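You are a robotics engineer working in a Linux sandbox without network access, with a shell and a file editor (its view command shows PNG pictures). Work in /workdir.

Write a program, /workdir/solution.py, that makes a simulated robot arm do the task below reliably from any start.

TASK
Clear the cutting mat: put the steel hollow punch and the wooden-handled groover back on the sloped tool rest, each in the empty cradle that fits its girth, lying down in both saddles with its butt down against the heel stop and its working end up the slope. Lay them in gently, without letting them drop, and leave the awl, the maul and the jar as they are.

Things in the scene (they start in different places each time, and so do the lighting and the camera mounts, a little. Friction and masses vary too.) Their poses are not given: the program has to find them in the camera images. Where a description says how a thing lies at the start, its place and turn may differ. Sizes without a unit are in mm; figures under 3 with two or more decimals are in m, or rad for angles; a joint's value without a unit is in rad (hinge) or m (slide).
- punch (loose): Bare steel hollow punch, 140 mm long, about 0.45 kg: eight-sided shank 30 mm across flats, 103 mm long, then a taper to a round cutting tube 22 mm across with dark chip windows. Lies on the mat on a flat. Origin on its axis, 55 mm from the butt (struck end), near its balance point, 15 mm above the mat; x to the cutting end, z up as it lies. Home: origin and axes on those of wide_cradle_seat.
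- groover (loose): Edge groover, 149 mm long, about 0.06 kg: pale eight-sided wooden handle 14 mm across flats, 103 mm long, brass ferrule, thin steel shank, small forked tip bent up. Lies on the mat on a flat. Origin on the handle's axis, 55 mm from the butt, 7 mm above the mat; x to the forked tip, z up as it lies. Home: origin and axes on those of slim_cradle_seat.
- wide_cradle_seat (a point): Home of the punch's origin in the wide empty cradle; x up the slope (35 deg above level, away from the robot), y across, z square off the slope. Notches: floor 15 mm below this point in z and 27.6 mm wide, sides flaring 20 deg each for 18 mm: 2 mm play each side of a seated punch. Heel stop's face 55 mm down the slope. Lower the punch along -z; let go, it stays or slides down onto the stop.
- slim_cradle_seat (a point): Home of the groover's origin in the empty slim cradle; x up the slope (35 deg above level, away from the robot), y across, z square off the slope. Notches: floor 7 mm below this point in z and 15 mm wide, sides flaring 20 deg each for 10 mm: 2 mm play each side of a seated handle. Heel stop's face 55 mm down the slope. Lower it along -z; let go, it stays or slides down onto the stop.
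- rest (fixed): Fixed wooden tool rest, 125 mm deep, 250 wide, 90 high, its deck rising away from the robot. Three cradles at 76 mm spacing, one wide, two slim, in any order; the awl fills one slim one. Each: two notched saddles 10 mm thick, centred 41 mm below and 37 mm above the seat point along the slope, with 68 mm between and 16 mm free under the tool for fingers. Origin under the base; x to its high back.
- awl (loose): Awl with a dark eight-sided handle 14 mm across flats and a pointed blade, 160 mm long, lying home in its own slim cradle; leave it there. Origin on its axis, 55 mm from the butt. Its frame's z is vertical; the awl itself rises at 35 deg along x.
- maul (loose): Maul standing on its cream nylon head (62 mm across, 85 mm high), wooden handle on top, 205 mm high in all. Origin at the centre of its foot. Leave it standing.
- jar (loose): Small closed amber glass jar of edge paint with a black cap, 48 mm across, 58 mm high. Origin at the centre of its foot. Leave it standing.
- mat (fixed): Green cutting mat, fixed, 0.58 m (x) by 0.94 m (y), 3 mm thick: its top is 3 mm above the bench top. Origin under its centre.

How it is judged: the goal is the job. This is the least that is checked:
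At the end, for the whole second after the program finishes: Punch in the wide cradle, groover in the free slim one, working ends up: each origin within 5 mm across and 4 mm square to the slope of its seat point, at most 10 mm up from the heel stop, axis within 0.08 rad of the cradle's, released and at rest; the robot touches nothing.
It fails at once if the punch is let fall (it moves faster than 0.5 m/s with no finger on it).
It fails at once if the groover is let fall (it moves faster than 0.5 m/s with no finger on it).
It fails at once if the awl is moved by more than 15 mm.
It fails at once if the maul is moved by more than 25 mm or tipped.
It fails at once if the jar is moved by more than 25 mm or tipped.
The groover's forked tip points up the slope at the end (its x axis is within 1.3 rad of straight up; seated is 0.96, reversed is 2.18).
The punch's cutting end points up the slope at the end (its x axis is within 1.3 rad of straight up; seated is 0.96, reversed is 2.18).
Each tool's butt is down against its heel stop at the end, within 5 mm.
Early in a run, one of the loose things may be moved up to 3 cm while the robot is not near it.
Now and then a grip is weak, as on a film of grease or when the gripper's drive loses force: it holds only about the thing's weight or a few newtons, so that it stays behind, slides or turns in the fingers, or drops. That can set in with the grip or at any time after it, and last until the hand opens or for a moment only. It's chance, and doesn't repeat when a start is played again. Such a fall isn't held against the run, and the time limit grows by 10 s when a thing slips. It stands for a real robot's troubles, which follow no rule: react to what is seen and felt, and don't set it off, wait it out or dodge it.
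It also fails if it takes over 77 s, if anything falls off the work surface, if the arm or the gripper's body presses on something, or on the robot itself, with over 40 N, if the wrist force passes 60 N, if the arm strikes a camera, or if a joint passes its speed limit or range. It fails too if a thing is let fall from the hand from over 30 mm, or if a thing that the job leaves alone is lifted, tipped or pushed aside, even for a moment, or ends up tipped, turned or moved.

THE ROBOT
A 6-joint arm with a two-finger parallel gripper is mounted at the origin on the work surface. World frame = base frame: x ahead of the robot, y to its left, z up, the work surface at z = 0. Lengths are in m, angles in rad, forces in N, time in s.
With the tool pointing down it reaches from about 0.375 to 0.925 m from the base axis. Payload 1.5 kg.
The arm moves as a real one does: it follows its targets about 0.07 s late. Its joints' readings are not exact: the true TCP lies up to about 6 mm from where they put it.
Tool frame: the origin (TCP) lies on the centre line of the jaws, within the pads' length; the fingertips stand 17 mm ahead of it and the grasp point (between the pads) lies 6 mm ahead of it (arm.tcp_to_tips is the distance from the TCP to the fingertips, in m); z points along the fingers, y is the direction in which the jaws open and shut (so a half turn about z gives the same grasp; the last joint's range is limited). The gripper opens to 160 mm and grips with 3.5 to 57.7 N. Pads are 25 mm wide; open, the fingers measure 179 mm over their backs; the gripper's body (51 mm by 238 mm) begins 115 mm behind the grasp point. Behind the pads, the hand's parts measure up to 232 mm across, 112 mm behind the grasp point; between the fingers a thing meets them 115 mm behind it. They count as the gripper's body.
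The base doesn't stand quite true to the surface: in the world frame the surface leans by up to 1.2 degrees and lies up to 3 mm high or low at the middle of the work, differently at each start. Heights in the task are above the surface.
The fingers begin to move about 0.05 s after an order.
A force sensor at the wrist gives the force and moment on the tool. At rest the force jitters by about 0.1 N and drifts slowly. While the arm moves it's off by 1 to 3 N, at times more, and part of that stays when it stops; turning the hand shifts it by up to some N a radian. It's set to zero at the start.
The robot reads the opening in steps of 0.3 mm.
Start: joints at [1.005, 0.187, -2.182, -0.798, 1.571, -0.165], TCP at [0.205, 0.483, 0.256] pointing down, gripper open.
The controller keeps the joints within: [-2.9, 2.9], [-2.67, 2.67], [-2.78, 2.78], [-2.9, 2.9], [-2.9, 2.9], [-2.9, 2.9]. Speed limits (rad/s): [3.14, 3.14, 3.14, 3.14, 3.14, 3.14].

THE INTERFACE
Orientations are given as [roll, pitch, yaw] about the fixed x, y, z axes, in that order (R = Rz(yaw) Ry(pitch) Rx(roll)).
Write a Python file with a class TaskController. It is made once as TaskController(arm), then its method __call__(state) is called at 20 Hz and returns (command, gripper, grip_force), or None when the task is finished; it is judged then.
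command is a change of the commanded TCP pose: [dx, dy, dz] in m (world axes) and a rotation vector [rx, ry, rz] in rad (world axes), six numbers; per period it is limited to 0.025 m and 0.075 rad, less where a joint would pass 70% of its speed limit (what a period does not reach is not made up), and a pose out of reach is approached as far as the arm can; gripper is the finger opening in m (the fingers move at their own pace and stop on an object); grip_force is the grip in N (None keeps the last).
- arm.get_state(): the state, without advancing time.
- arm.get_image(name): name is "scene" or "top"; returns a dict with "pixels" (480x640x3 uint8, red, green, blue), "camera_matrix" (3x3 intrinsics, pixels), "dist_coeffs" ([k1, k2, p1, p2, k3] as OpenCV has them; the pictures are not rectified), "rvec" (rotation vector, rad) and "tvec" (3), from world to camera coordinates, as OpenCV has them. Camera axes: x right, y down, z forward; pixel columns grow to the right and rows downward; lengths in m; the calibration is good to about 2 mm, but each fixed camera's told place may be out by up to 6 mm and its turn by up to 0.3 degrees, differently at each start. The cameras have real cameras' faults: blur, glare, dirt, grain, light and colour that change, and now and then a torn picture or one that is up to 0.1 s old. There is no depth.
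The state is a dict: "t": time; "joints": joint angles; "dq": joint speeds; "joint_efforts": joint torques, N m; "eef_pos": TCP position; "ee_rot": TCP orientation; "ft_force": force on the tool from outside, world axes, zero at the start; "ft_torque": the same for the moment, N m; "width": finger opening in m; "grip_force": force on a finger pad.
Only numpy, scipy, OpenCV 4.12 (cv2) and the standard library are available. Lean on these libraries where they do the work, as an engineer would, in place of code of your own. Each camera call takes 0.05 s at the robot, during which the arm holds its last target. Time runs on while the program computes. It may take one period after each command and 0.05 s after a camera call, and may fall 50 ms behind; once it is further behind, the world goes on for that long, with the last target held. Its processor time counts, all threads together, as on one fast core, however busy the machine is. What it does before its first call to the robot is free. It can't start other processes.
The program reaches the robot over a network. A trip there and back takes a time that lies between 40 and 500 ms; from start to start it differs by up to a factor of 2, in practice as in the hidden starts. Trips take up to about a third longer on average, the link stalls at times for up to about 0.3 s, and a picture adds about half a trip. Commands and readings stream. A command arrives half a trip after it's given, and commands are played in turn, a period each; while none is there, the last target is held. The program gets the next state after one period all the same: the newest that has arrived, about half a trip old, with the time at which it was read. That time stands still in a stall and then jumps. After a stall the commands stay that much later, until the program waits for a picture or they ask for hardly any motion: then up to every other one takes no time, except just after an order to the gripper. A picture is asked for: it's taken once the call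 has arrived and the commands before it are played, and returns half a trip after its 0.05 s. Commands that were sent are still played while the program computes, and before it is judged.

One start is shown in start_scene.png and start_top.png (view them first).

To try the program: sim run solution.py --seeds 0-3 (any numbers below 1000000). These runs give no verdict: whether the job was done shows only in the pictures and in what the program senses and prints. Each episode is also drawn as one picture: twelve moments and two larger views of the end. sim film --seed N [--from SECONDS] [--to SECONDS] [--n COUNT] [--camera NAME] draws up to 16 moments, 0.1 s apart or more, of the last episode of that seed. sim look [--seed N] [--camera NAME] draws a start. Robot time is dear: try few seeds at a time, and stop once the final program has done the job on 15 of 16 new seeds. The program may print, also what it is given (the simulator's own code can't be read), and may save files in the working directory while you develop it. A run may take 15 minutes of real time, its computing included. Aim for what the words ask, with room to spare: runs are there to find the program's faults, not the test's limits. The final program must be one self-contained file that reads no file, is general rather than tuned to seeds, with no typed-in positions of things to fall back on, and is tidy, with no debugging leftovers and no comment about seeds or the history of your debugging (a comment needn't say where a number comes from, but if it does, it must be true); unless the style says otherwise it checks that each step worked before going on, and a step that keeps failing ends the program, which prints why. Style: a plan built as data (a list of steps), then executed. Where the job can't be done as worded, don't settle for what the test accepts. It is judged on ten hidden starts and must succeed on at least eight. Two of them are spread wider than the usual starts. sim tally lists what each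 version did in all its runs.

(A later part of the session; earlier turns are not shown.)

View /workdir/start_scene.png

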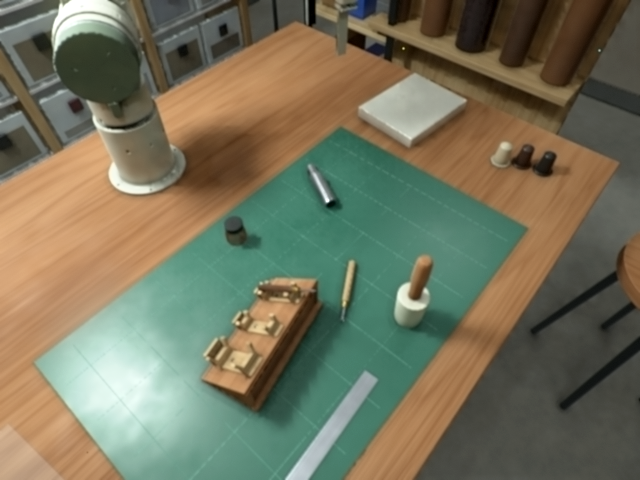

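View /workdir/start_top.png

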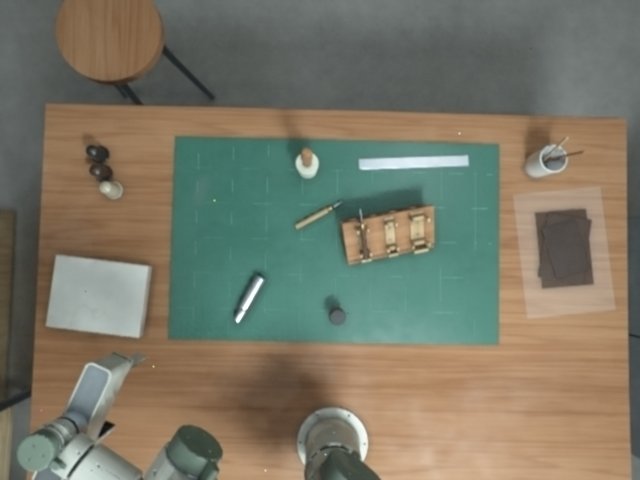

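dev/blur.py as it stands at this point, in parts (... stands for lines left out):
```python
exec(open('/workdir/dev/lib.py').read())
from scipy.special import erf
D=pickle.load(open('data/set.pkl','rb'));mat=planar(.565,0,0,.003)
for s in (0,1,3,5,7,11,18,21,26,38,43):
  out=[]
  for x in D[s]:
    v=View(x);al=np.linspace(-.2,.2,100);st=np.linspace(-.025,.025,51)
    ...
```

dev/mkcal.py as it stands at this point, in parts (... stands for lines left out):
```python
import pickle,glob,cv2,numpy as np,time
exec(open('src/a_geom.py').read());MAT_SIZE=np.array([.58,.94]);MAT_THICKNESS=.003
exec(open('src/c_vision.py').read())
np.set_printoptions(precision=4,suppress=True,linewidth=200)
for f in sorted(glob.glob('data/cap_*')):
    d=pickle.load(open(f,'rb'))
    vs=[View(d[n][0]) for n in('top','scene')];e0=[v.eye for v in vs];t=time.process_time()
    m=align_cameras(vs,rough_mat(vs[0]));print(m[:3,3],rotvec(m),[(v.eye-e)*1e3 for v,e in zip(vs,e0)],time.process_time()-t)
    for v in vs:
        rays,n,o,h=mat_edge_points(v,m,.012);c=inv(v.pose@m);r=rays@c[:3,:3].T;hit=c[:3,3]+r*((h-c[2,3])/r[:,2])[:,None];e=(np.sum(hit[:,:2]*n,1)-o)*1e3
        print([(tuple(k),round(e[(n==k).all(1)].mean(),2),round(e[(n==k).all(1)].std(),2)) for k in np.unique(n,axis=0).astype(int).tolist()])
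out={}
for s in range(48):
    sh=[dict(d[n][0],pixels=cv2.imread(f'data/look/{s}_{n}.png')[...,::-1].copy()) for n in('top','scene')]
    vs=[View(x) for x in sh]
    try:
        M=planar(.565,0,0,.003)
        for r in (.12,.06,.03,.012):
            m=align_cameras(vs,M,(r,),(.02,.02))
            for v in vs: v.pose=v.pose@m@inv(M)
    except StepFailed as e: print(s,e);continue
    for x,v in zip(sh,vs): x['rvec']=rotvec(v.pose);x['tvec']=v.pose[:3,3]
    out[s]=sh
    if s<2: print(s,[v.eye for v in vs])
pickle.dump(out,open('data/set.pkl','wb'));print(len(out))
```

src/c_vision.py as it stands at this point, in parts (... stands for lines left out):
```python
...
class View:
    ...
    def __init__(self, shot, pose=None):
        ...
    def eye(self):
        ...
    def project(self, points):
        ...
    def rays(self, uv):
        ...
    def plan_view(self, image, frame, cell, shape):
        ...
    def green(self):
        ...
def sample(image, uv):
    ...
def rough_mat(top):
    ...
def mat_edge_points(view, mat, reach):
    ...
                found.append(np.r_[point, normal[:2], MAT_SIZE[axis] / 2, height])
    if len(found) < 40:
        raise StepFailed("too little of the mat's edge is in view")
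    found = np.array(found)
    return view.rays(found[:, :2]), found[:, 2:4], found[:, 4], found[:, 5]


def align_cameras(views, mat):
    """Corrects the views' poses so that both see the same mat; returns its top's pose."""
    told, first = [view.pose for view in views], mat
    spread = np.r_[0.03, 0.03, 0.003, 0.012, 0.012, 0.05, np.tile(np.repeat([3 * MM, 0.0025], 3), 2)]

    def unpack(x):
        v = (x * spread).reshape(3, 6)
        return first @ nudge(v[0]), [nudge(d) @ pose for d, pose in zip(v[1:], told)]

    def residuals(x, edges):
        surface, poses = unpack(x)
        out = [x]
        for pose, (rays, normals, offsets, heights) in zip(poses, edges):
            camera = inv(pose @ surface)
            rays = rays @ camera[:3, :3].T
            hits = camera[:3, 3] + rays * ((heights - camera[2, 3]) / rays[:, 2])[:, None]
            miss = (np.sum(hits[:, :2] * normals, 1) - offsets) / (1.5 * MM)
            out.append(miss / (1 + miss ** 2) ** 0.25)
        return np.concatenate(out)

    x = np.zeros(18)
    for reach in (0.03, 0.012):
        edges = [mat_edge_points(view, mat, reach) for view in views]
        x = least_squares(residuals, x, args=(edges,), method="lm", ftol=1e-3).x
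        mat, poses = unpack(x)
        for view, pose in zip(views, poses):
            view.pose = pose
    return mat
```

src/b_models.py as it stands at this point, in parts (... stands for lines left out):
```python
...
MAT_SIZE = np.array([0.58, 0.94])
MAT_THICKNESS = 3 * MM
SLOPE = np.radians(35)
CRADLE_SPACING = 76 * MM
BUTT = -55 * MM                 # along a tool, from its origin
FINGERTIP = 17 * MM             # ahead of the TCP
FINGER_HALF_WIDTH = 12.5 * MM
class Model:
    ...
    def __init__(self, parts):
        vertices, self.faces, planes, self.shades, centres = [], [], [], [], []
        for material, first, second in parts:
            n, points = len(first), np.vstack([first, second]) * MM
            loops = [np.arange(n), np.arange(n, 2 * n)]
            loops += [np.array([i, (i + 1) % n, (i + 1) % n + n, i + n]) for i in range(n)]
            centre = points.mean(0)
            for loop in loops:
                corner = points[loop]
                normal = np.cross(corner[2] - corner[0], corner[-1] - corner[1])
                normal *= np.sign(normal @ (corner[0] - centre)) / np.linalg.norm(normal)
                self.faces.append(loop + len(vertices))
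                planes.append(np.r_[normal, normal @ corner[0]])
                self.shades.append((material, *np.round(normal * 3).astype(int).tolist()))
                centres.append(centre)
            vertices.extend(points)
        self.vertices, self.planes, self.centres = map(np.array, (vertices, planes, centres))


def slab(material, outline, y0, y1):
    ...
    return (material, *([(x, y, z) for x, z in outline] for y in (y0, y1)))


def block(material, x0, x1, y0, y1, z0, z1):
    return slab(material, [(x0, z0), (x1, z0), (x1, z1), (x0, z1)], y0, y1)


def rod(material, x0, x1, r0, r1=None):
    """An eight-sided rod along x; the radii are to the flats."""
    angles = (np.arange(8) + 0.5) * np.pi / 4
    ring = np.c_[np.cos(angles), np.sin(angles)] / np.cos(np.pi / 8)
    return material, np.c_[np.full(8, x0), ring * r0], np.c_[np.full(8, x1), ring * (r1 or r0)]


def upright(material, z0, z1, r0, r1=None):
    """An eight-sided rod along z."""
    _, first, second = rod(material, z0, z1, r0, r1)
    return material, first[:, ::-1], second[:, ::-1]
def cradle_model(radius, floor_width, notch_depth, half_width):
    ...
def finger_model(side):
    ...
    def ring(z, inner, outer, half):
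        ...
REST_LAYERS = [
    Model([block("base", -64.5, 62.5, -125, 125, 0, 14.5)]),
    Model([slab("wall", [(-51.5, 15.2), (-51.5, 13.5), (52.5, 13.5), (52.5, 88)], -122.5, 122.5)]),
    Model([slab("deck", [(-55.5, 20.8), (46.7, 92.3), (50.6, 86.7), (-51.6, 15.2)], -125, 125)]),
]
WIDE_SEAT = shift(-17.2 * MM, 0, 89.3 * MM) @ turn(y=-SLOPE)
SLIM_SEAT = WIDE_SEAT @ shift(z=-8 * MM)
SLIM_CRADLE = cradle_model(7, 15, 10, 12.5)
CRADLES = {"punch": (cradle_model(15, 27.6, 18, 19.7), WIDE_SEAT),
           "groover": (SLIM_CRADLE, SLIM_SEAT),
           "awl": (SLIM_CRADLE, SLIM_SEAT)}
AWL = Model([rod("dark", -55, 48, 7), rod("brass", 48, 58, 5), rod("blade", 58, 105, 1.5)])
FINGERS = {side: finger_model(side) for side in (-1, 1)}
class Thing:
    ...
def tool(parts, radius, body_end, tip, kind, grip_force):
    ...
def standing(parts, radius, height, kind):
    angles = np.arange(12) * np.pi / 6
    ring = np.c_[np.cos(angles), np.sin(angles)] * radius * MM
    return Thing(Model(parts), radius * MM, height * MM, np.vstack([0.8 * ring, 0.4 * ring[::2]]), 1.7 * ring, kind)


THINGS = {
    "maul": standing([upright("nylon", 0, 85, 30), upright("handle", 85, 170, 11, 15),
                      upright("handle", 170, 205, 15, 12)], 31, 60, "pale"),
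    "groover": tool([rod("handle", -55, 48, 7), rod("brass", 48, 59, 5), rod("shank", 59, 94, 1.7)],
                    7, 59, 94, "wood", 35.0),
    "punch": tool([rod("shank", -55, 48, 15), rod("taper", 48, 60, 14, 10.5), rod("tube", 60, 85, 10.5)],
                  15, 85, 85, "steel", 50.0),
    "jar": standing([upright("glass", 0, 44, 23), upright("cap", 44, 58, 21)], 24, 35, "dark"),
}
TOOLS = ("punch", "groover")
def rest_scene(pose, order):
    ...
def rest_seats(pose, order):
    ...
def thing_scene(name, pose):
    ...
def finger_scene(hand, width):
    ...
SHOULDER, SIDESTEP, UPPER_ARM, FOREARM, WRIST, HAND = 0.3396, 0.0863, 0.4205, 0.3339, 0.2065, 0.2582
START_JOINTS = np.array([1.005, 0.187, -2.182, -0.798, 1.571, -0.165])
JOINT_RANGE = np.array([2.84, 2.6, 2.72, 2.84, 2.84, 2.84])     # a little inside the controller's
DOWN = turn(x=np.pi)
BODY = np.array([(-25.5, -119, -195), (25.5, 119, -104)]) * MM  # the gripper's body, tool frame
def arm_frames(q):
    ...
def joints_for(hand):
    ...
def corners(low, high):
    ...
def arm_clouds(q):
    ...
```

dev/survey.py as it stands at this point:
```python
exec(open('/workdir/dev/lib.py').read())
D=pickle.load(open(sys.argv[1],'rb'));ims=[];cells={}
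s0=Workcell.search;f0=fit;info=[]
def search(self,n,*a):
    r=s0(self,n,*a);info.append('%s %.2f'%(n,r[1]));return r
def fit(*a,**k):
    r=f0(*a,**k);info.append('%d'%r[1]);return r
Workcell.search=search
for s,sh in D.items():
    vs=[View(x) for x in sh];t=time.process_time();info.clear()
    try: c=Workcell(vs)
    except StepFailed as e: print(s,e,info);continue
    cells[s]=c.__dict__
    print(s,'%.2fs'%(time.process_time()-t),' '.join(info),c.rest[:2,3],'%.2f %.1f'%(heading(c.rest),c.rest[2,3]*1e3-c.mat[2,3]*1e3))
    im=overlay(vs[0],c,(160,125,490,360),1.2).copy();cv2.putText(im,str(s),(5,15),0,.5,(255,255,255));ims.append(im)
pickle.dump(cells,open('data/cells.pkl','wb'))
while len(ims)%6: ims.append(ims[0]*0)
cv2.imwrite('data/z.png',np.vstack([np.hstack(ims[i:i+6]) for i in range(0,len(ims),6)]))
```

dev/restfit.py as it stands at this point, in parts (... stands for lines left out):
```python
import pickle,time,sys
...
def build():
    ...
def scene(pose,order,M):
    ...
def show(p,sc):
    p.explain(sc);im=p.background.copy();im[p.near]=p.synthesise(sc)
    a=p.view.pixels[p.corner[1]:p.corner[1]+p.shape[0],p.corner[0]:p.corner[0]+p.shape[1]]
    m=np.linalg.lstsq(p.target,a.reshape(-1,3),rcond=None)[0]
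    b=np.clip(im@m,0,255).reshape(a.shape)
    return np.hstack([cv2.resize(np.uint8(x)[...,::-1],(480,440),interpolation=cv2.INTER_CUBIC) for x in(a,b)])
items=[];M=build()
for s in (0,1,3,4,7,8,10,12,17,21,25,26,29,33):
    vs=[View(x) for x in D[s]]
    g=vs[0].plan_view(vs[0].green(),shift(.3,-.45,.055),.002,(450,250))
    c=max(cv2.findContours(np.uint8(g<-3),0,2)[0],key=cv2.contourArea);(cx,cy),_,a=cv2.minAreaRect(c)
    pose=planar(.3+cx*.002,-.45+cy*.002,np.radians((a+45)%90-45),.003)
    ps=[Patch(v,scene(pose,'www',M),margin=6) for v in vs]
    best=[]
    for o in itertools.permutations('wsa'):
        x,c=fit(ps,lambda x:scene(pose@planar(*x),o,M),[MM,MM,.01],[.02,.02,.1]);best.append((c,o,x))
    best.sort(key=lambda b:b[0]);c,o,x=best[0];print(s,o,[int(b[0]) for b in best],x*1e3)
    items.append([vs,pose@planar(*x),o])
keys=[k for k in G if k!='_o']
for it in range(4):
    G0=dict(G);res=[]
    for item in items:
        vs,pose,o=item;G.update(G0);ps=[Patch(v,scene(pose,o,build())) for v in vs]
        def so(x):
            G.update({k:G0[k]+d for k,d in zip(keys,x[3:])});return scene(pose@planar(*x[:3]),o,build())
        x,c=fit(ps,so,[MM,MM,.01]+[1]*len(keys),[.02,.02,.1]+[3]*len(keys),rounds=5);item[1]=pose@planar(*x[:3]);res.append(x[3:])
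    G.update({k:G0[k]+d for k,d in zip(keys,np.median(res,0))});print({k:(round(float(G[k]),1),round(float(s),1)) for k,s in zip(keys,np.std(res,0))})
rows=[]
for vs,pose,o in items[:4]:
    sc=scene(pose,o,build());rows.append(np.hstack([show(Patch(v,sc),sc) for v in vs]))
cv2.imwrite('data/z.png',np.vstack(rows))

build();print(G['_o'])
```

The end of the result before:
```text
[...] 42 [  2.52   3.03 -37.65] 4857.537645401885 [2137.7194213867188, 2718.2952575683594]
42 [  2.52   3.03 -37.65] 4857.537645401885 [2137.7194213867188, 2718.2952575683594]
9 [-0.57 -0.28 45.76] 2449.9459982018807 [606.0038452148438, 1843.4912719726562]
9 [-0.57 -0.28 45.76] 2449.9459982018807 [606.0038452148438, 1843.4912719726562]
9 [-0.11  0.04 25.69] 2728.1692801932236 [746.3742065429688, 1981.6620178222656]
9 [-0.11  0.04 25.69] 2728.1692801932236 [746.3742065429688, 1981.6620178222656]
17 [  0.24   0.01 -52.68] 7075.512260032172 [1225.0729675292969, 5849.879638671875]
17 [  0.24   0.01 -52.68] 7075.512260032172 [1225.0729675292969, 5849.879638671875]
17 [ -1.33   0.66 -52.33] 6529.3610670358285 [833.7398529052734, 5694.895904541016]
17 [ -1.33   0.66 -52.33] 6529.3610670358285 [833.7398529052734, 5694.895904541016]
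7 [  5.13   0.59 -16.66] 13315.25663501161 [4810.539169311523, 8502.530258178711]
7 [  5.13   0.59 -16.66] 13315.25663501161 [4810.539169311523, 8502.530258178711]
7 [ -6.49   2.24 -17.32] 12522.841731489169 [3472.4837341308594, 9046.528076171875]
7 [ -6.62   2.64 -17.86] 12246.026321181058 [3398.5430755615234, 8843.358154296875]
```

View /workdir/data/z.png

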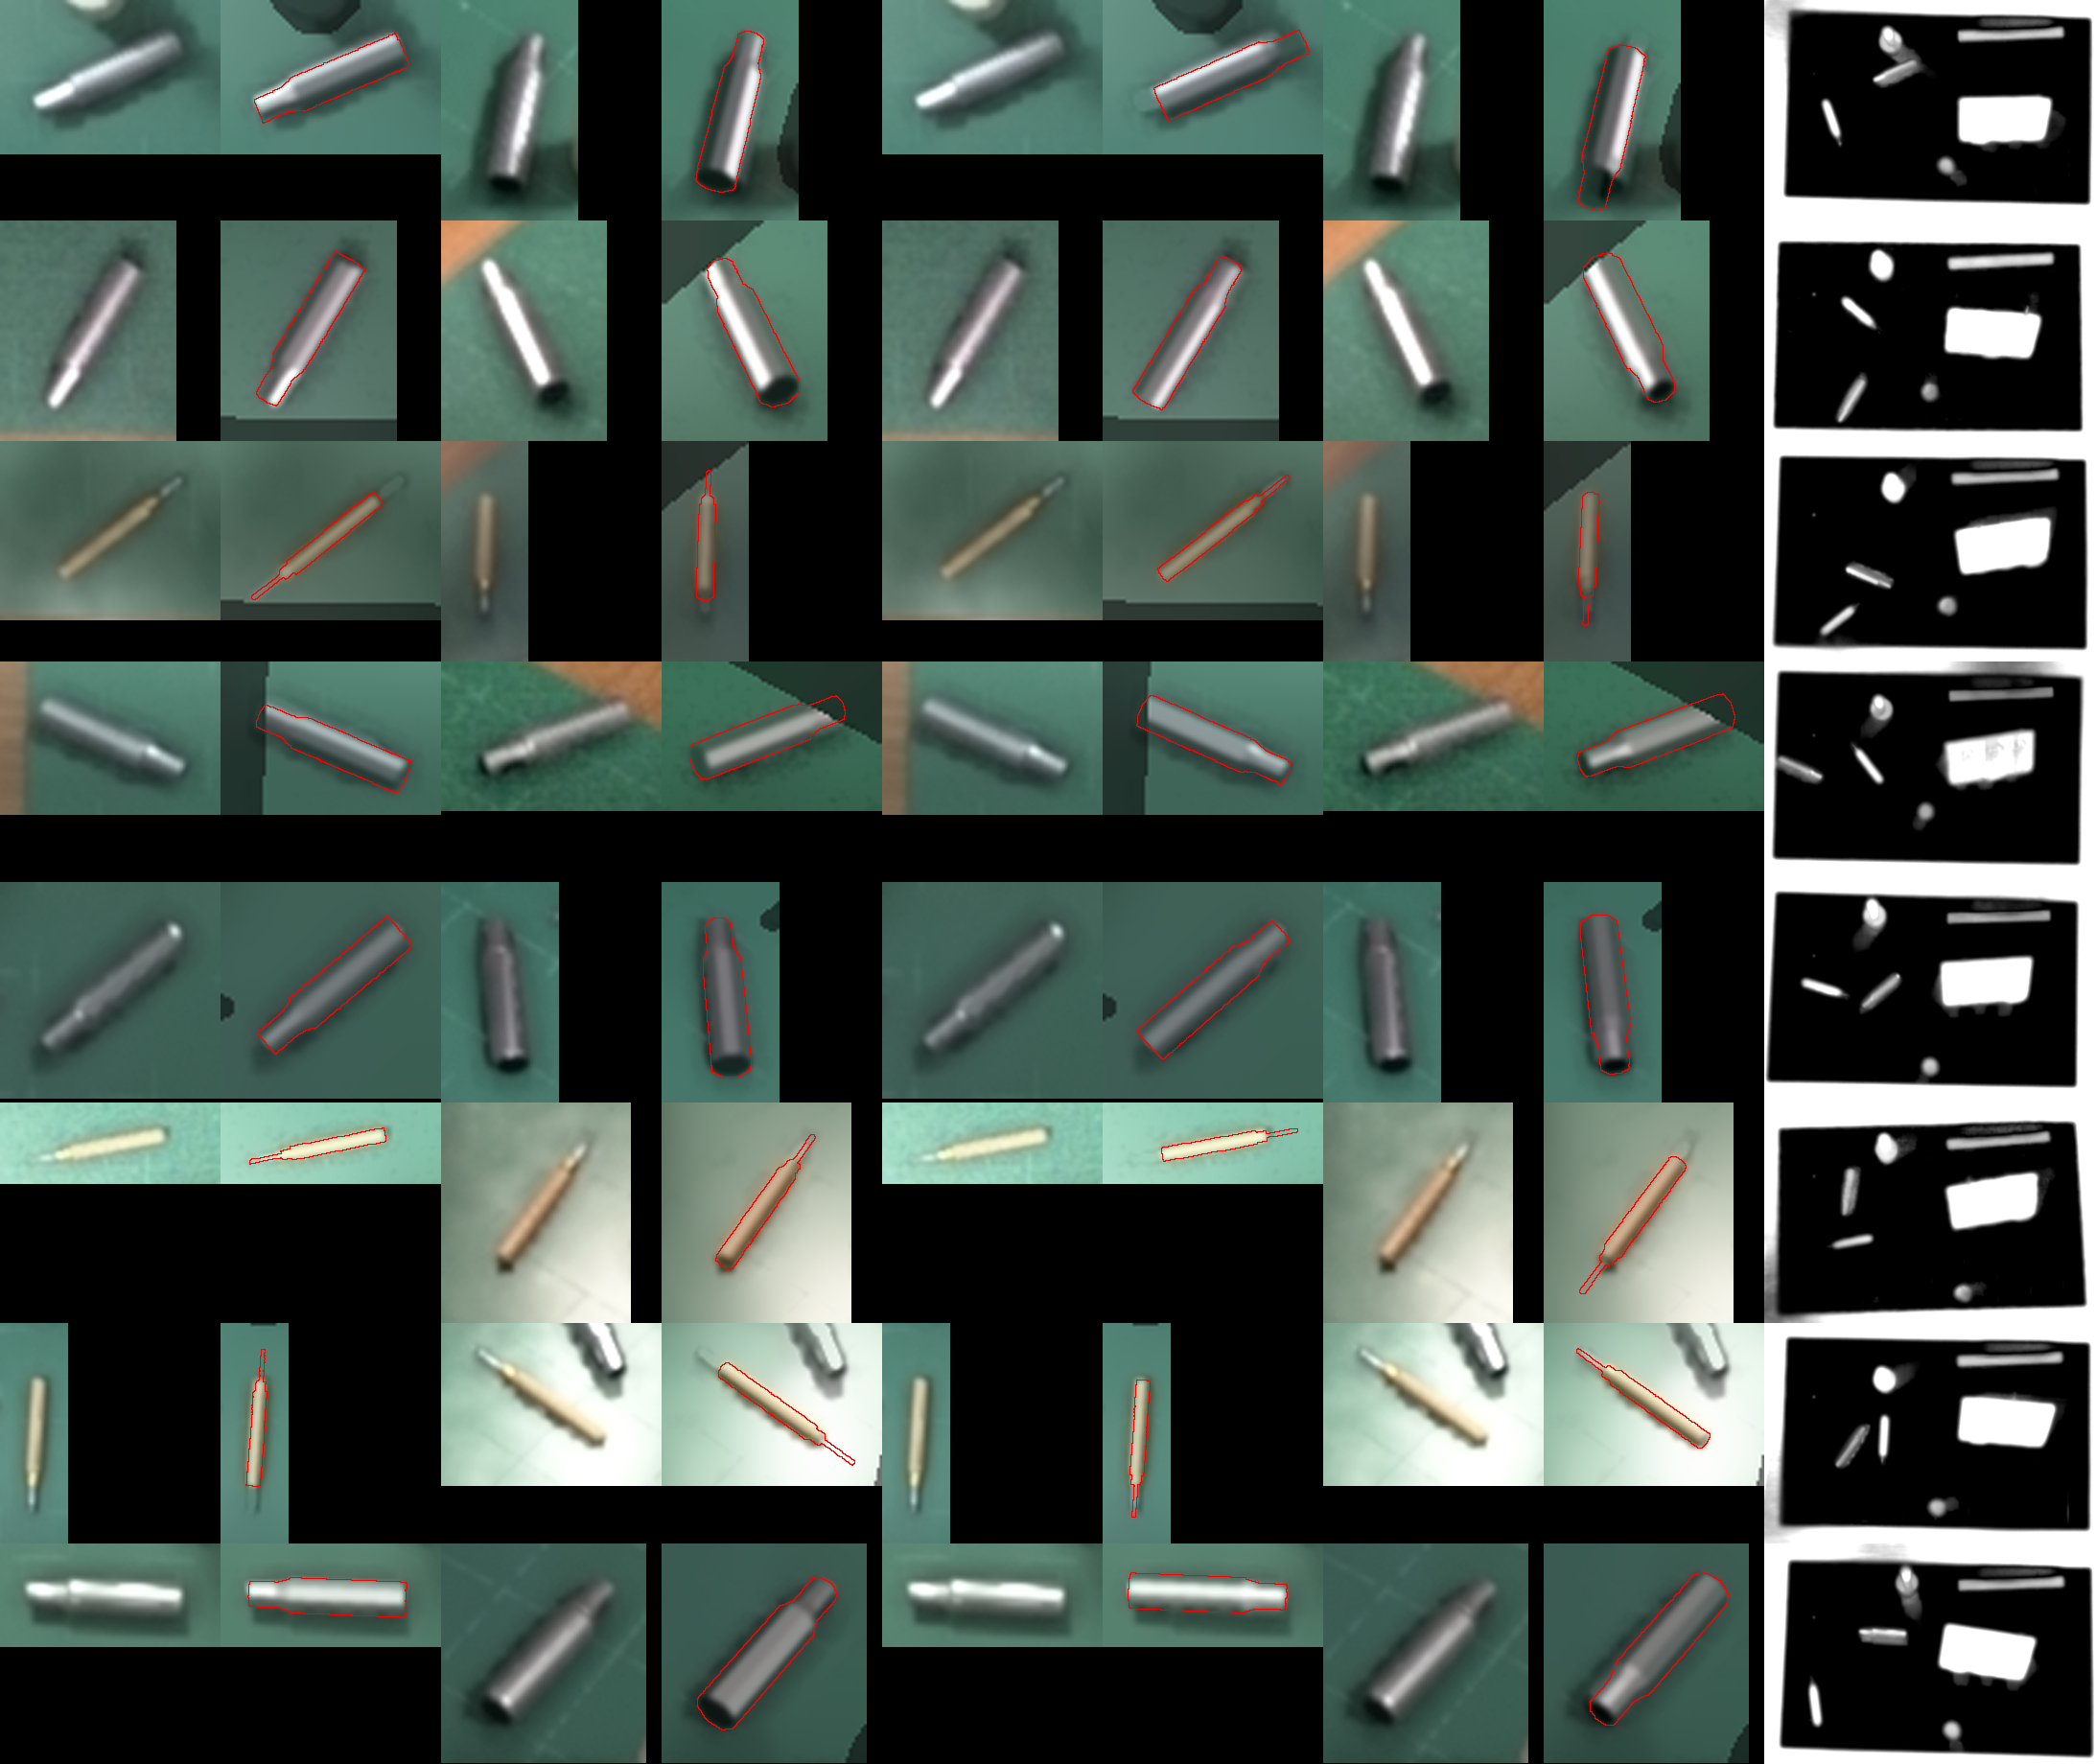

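```bash
cd /workdir; seq 48 119 | while read s; do for c in top scene; do p=$(sim look --seed $s --camera $c | sed 's/picture: //'); mv $p data/look/${s}_$c.png; done; done
cat > dev/mkcal.py <<'E'
exec(open('/workdir/dev/lib.py').read())
src=open('src/c_vision.py').read();src=src[src.index('def align_cameras'):].replace("views, mat):","views, mat, r):").replace("[3 * MM, 0.0025]","[.02,.02]").replace("(0.03, 0.012)","(r,)");exec(src)
d=pickle.load(open(sorted(glob.glob('data/cap_*'))[1],'rb'));out={}
for s in range(120):
    sh=[dict(d[n][0],pixels=cv2.imread(f'data/look/{s}_{n}.png')[...,::-1].copy()) for n in('top','scene')]
    vs=[View(x) for x in sh]
    try:
        M=planar(.565,0,0,.003)
        for r in (.12,.06,.03,.012):
            m=align_cameras(vs,M,r)
            for v in vs: v.pose=v.pose@m@inv(M)
    except StepFailed as e: print(s,e);continue
    for x,v in zip(sh,vs): x['rvec']=rotvec(v.pose);x['tvec']=v.pose[:3,3]
    out[s]=sh
pickle.dump(out,open('data/set.pkl','wb'));print(len(out))
E
python3 - <<'E'
s=open('src/b_models.py').read()
s=s.replace("np.round(normal * 3)","np.round(normal * 5)")
s=s.replace('''def rod(material, x0, x1, r0, r1=None):
    """An eight-sided rod along x; the radii are to the flats."""
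    angles = (np.arange(8) + 0.5) * np.pi / 4
    ring = np.c_[np.cos(angles), np.sin(angles)] / np.cos(np.pi / 8)
    return material, np.c_[np.full(8, x0), ring * r0], np.c_[np.full(8, x1), ring * (r1 or r0)]
''','''def rod(material, x0, x1, r0, r1=None, sides=8):
    """A rod along x; the radii are to the flats.  Many sides let it show a highlight."""
    angles = (np.arange(sides) + 0.5) * 2 * np.pi / sides
    ring = np.c_[np.cos(angles), np.sin(angles)] / np.cos(np.pi / sides)
    return material, np.c_[np.full(sides, x0), ring * r0], np.c_[np.full(sides, x1), ring * (r1 or r0)]
''')
s=s.replace('''[rod("shank", -55, 48, 15), rod("taper", 48, 60, 14, 10.5), rod("tube", 60, 85, 10.5)]''','''[rod("butt", -55, -52, 13, 15, 12), rod("shank", -52, 46, 15, sides=20), rod("shoulder", 46, 49, 15, 13, 12),
                   rod("taper", 49, 60, 13, 10.5, 12), rod("tube", 60, 85, 10.5, sides=12)]''')
s=s.replace('''rod("shank", 59, 94, 1.7)]''','''rod("neck", 59, 70, 1.7, sides=4), rod("blade", 70, 90, 1.7, sides=4)]''')
open('src/b_models.py','w').write(s)
E
export OPENBLAS_NUM_THREADS=1; python3 dev/mkcal.py
cat > dev/dirs.py <<'E'
exec(open('/workdir/dev/lib.py').read())
from multiprocessing import Pool
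D=pickle.load(open('data/set.pkl','rb'));f0=fit;r0=Workcell.refine;cs=[];keep={}
def fit(*a,**k):
    r=f0(*a,**k);cs.append(r[1]);return r
def refine(self,n,looks,*a,**k):
    cs.clear();p=r0(self,n,looks,*a,**k);h=len(cs)//2;keep[n]=abs(cs[h-1]-cs[-1]);return p
Workcell.refine=refine
def one(s):
    vs=[View(x) for x in D[s]];t=time.process_time()
    try: c=Workcell(vs)
    except StepFailed as e: print(s,e);return None
    t=time.process_time()-t;ims={}
    for n in TOOLS:
        im=np.vstack([v.plan_view(v.pixels,c.poses[n]@shift(-.075,-.028),.001,(56,190)) for v in vs]);im=np.uint8(np.clip(im*(110/np.median(im)),0,255))[...,::-1].copy()
        cv2.putText(im,'%d %d'%(s,keep[n]),(2,10),0,.4,(255,255,0));im[50:62,[20,75+int(THINGS[n].tip*1e3)]]=(0,0,255);ims[n]=cv2.copyMakeBorder(im,0,3,0,3,0)
    return s,{k:getattr(c,k) for k in('mat','rest','order','seats','poses','cameras')},ims,t,dict(keep)
with Pool(4) as p: R=[r for r in p.map(one,list(D)) if r]
pickle.dump({r[0]:r[1] for r in R},open('data/cells.pkl','wb'));print(len(R),np.mean([r[3] for r in R]))
for n in TOOLS:
    print(n,sorted((int(r[4][n]),r[0]) for r in R)[:15])
    ims=[r[2][n] for r in R]
    while len(ims)%10: ims.append(ims[0]*0)
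    cv2.imwrite(f'data/{n}.png',np.vstack([np.hstack(ims[i:i+10]) for i in range(0,len(ims),10)]))
z=[(r[1]['rest'][2,3]-r[1]['mat'][2,3])*1e3 for r in R];print('rest z',np.mean(z),np.std(z))
E
python3 dev/dirs.py
```

View /workdir/data/punch.png

View /workdir/data/groover.png

```text
120
67 the jar is not to be seen on the mat
118 1.4478749812203393
punch [(342, 74), (674, 99), (776, 25), (864, 71), (962, 81), (1078, 42), (1126, 9), (1133, 56), (1146, 69), (1193, 77), (1225, 110), (1310, 21), (1331, 118), (1392, 106), (1401, 98)]
groover [(7, 43), (134, 99), (182, 51), (190, 9), (202, 72), (300, 32), (304, 87), (304, 118), (365, 13), (377, 21), (414, 0), (453, 1), (469, 5), (501, 116), (506, 44)]
rest z -1.9822865430618966 0.9552728797440413
```

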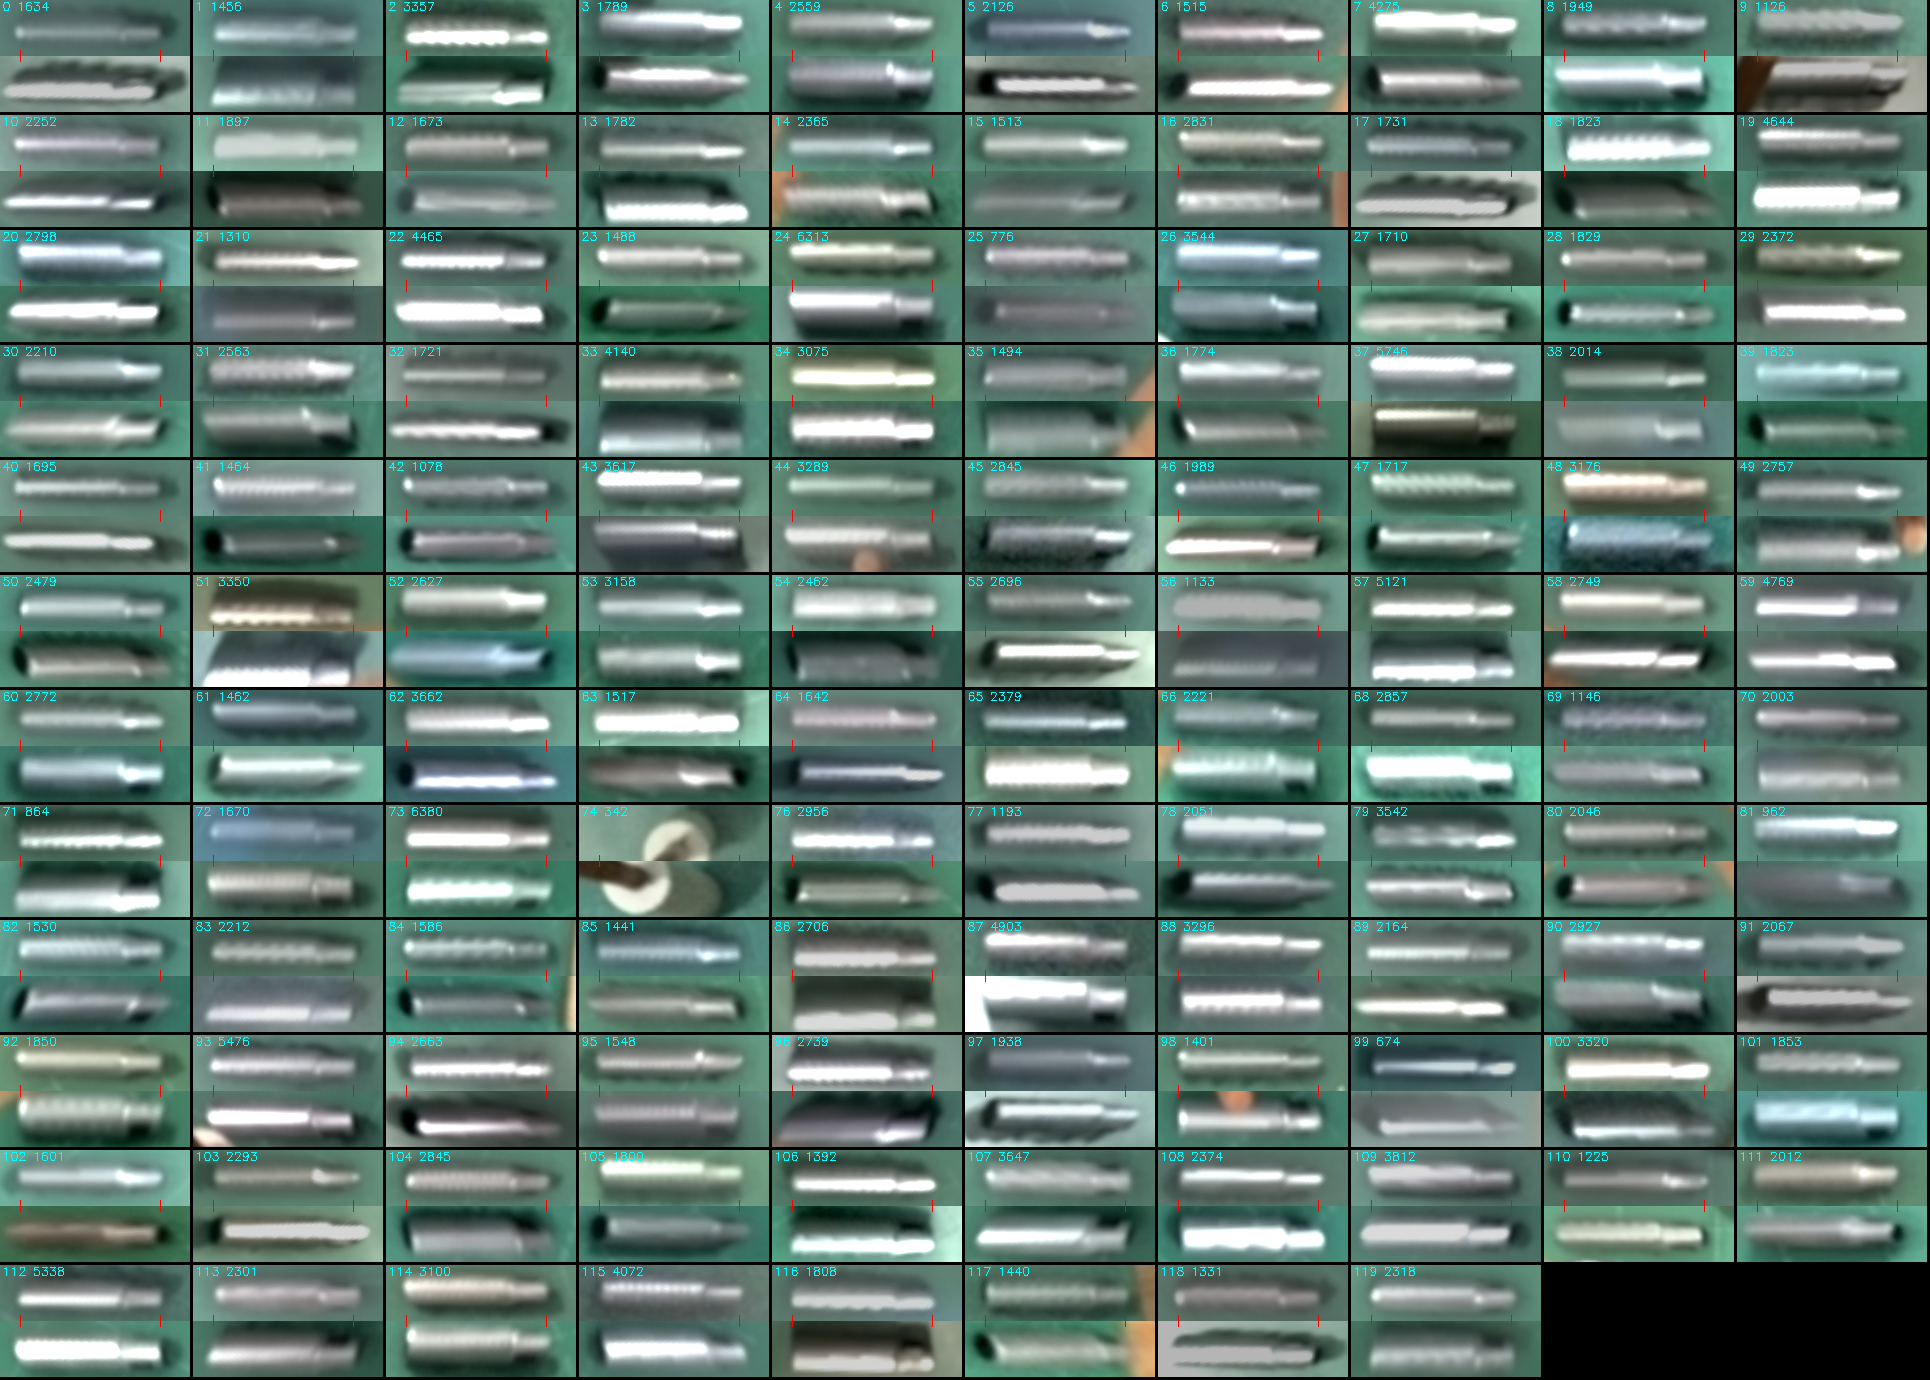

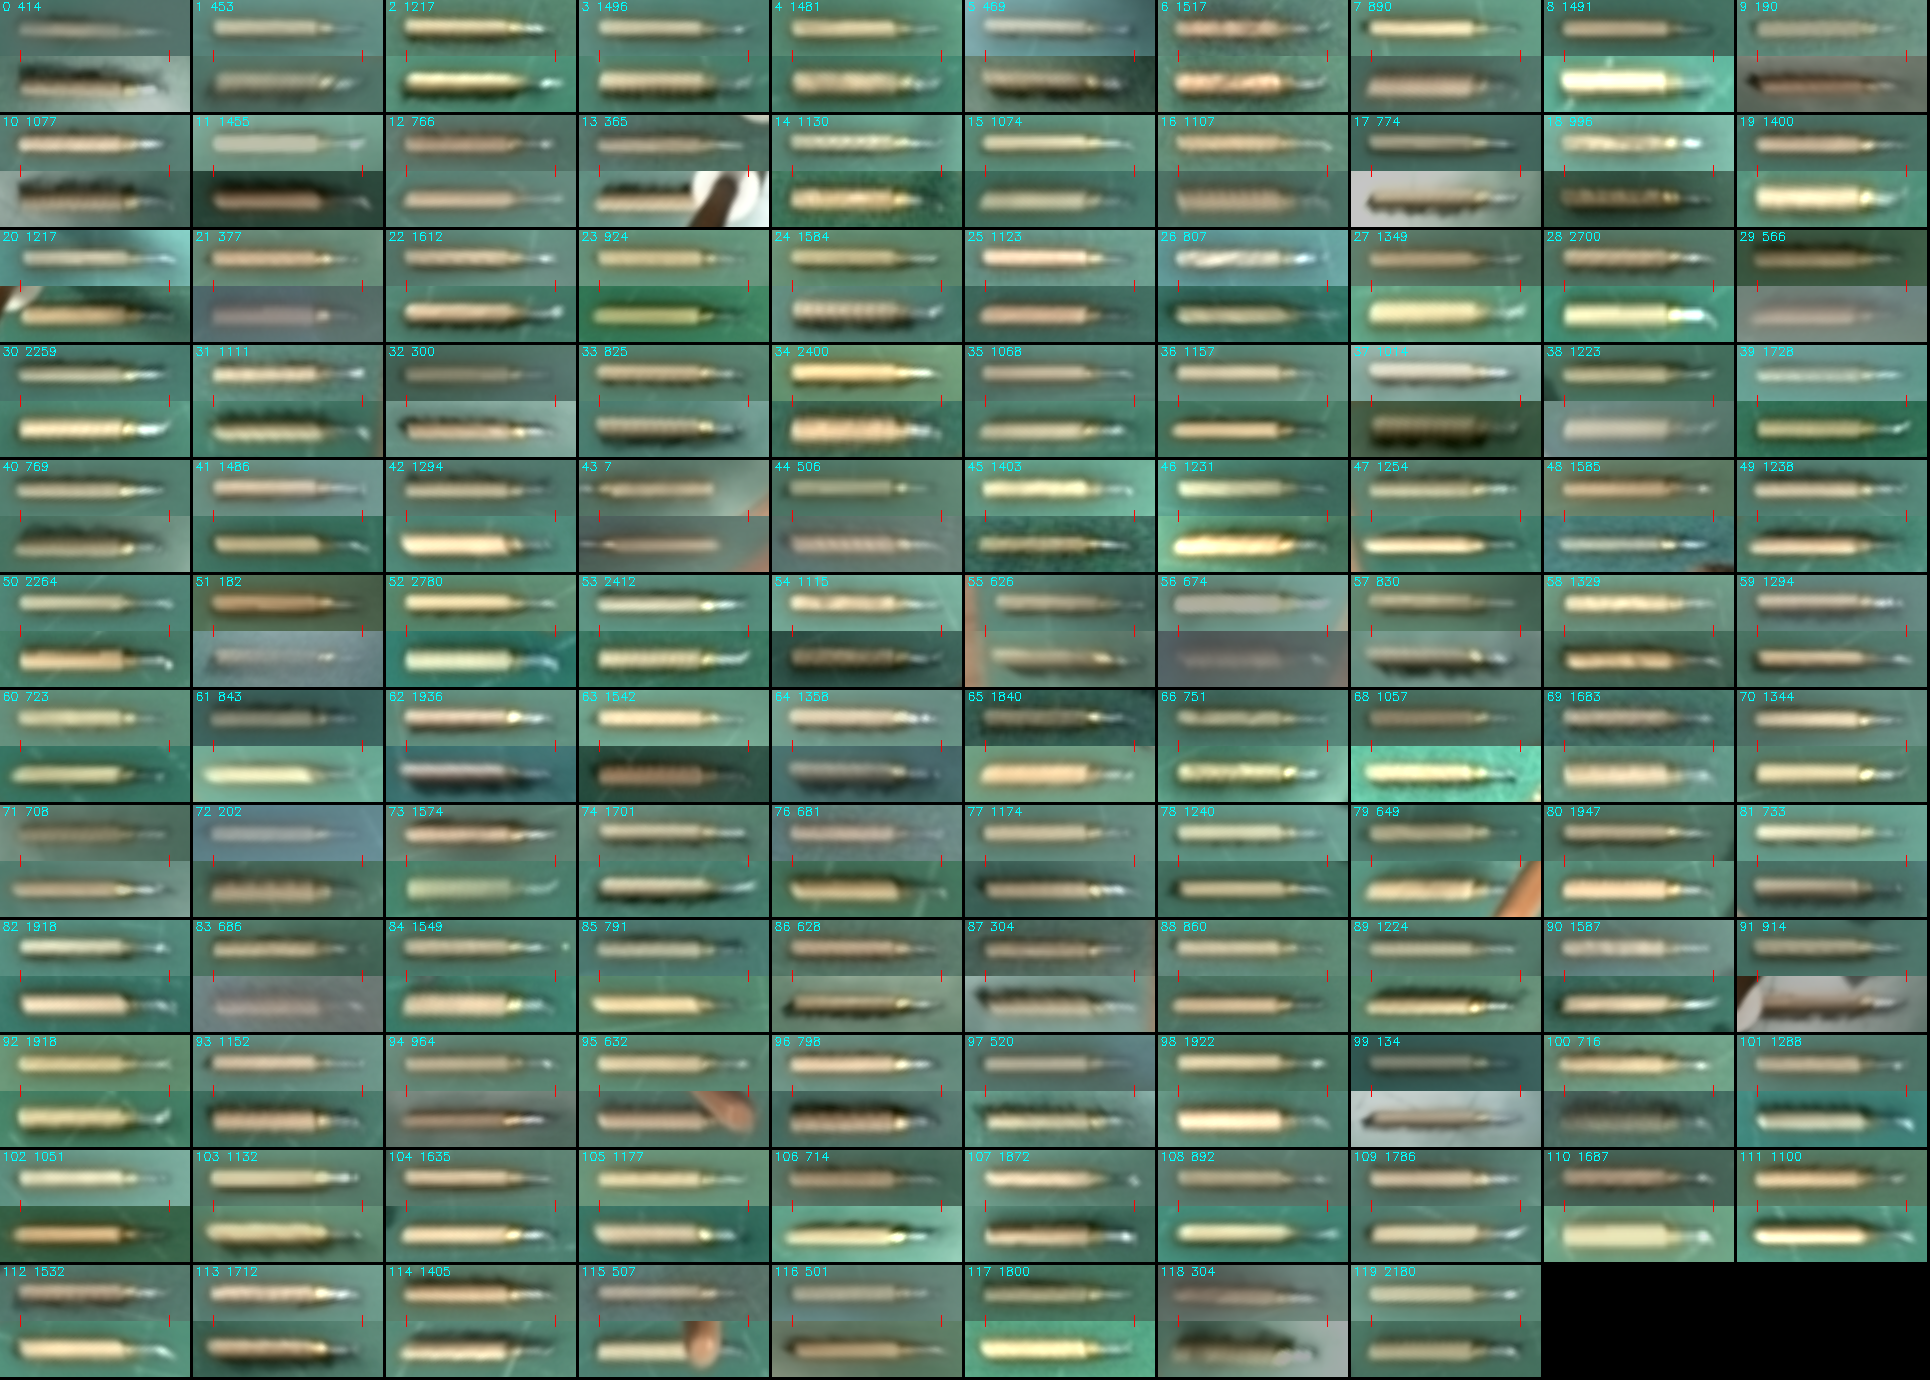

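```bash
cd /workdir; export OPENBLAS_NUM_THREADS=1; cat > dev/d2.py <<'E'
exec(open('/workdir/dev/lib.py').read())
D=pickle.load(open('data/set.pkl','rb'));s0=Workcell.search;rows=[]
def search(self,n,looks,*a):
    r=s0(self,n,looks,*a);print(n,r[1],None if r[0] is None else r[0][:3,3])
    if n=='maul': rows.append(np.hstack([x for l in looks for x in(np.uint8(l.view.pixels[90:420,120:540,::-1]),cv2.cvtColor(np.uint8(255*np.where(l.unknown,.2,l.change))[90:420,120:540],8))]))
    return r
Workcell.search=search
for s in map(int,sys.argv[1:]):
    try: Workcell([View(x) for x in D[s]])
    except StepFailed as e: print(s,e)
cv2.imwrite('data/z.png',np.vstack(rows))
E
python3 dev/d2.py 67 74 75 32
cat > dev/restfit.py <<'E'
exec(open('/workdir/dev/lib.py').read())
from multiprocessing import Pool
D=pickle.load(open('data/set.pkl','rb'))
G=dict(sx=-17.2,sz=89.3,dx=0,dz=0,fx=-55.5,fz=20.8,bx=46.7,bz=92.3,th=6.8,base=14.5,bf=-64.5,bb=62.5,wall=52.5,hw=125)
def setg(G):
    global WIDE_SEAT,SLIM_SEAT
    t=G['th']*np.array([.574,-.819]);f=np.array([G['fx'],G['fz']]);b=np.array([G['bx'],G['bz']])
    REST_LAYERS[:]=[Model([block("base",G['bf'],G['bb'],-G['hw'],G['hw'],0,G['base'])]),Model([slab("wall",[f+t,((f+t)[0],8),(G['wall'],8),(G['wall'],(b+t)[1])],-122.5,122.5)]),Model([slab("deck",[f,b,b+t,f+t],-G['hw'],G['hw'])])]
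    W=shift(G['sx']*MM,0,G['sz']*MM)@turn(y=-SLOPE);S=W@shift(G['dx']*MM,0,(G['dz']-8)*MM)
    for k,v in(('punch',W),('groover',S),('awl',S)): CRADLES[k]=(CRADLES[k][0],v)
keys=[k for k in G if k!='sx'];f0=Workcell.find_rest
class Done(Exception): pass
def fr(self,looks):
    setg(G);p,o=f0(self,looks);p=p@shift(z=-(inv(self.mat)@p)[2,3]);ps=[Patch(l,rest_scene(p,o)) for l in looks]
    def so(x):
        setg({**G,**{k:G[k]+d for k,d in zip(keys,x[3:])}});return rest_scene(p@planar(*x[:3]),o)
    x,c=fit(ps,so,[MM,MM,.01]+[1]*len(keys),[.02,.02,.1]+[2]*len(keys),rounds=10);raise Done(x[3:])
Workcell.find_rest=fr
def one(s):
    try: Workcell([View(x) for x in D[s]])
    except Done as e: return e.args[0]
for it in range(4):
    with Pool(4) as p: res=p.map(one,range(it,64,2))
    G.update({k:G[k]+d for k,d in zip(keys,np.median(res,0))});print({k:(round(float(G[k]),1),round(float(s),1)) for k,s in zip(keys,np.std(res,0))})
E
python3 dev/restfit.py
```

View /workdir/data/z.png

```text
maul 0.47542953408426714 [0.74 0.21 0.  ]
groover 0.6261630958271405 [0.41 0.26 0.01]
punch 0.37784157857712297 [ 0.32 -0.04  0.02]
jar 0.107548662689682 [0.76 0.15 0.  ]
67 the jar is not to be seen on the mat
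maul 0.37005776746405494 [0.48 0.22 0.  ]
groover 0.7126385964571483 [0.6  0.33 0.01]
punch 0.24976349539226958 [0.74 0.19 0.02]
jar 0.6423577939470608 [0.35 0.05 0.  ]
maul 0.42690783558469836 [0.79 0.11 0.  ]
groover 0.6310705847092091 [0.52 0.11 0.01]
punch 0.3012285002313152 [ 0.43 -0.04  0.02]
jar 0.12345885486453373 [0.73 0.13 0.  ]
75 the jar is not to be seen on the mat
maul 0.27536397013399333 [0.72 0.18 0.  ]
groover 0.7414028152586922 [0.59 0.08 0.01]
punch 0.33704551674484734 [0.54 0.33 0.02]
jar 0.6315400619059801 [0.38 0.02 0.  ]
{'sz': (88.2, 1.1), 'dx': (-0.1, 1.0), 'dz': (-0.4, 0.8), 'fx': (-55.9, 5.6), 'fz': (22.9, 4.6), 'bx': (46.7, 2.7), 'bz': (91.9, 2.7), 'th': (5.5, 3.5), 'base': (11.2, 4.5), 'bf': (-63.5, 1.8), 'bb': (61.6, 1.6), 'wall': (50.2, 2.9), 'hw': (124.9, 0.6)}
{'sz': (88.1, 1.0), 'dx': (-0.4, 0.8), 'dz': (-0.6, 0.6), 'fx': (-56.2, 4.1), 'fz': (22.8, 3.9), 'bx': (47.0, 2.0), 'bz': (91.5, 1.3), 'th': (5.4, 2.3), 'base': (8.5, 2.2), 'bf': (-64.1, 1.2), 'bb': (61.9, 1.2), 'wall': (50.2, 1.8), 'hw': (124.7, 0.5)}
{'sz': (88.1, 1.1), 'dx': (-0.5, 1.0), 'dz': (-0.5, 0.9), 'fx': (-56.0, 5.4), 'fz': (22.8, 5.1), 'bx': (47.0, 2.9), 'bz': (92.0, 2.6), 'th': (5.7, 3.2), 'base': (9.7, 4.0), 'bf': (-64.1, 2.2), 'bb': (61.4, 1.8), 'wall': (49.3, 2.2), 'hw': (124.8, 0.6)}
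{'sz': (87.7, 1.0), 'dx': (-0.3, 0.7), 'dz': (-0.3, 0.7), 'fx': (-55.9, 3.5), 'fz': (22.8, 3.9), 'bx': (46.8, 1.9), 'bz': (92.1, 1.5), 'th': (6.9, 2.7), 'base': (7.8, 2.3), 'bf': (-64.7, 1.4), 'bb': (61.6, 1.3), 'wall': (49.7, 1.9), 'hw': (124.5, 0.5)}
```

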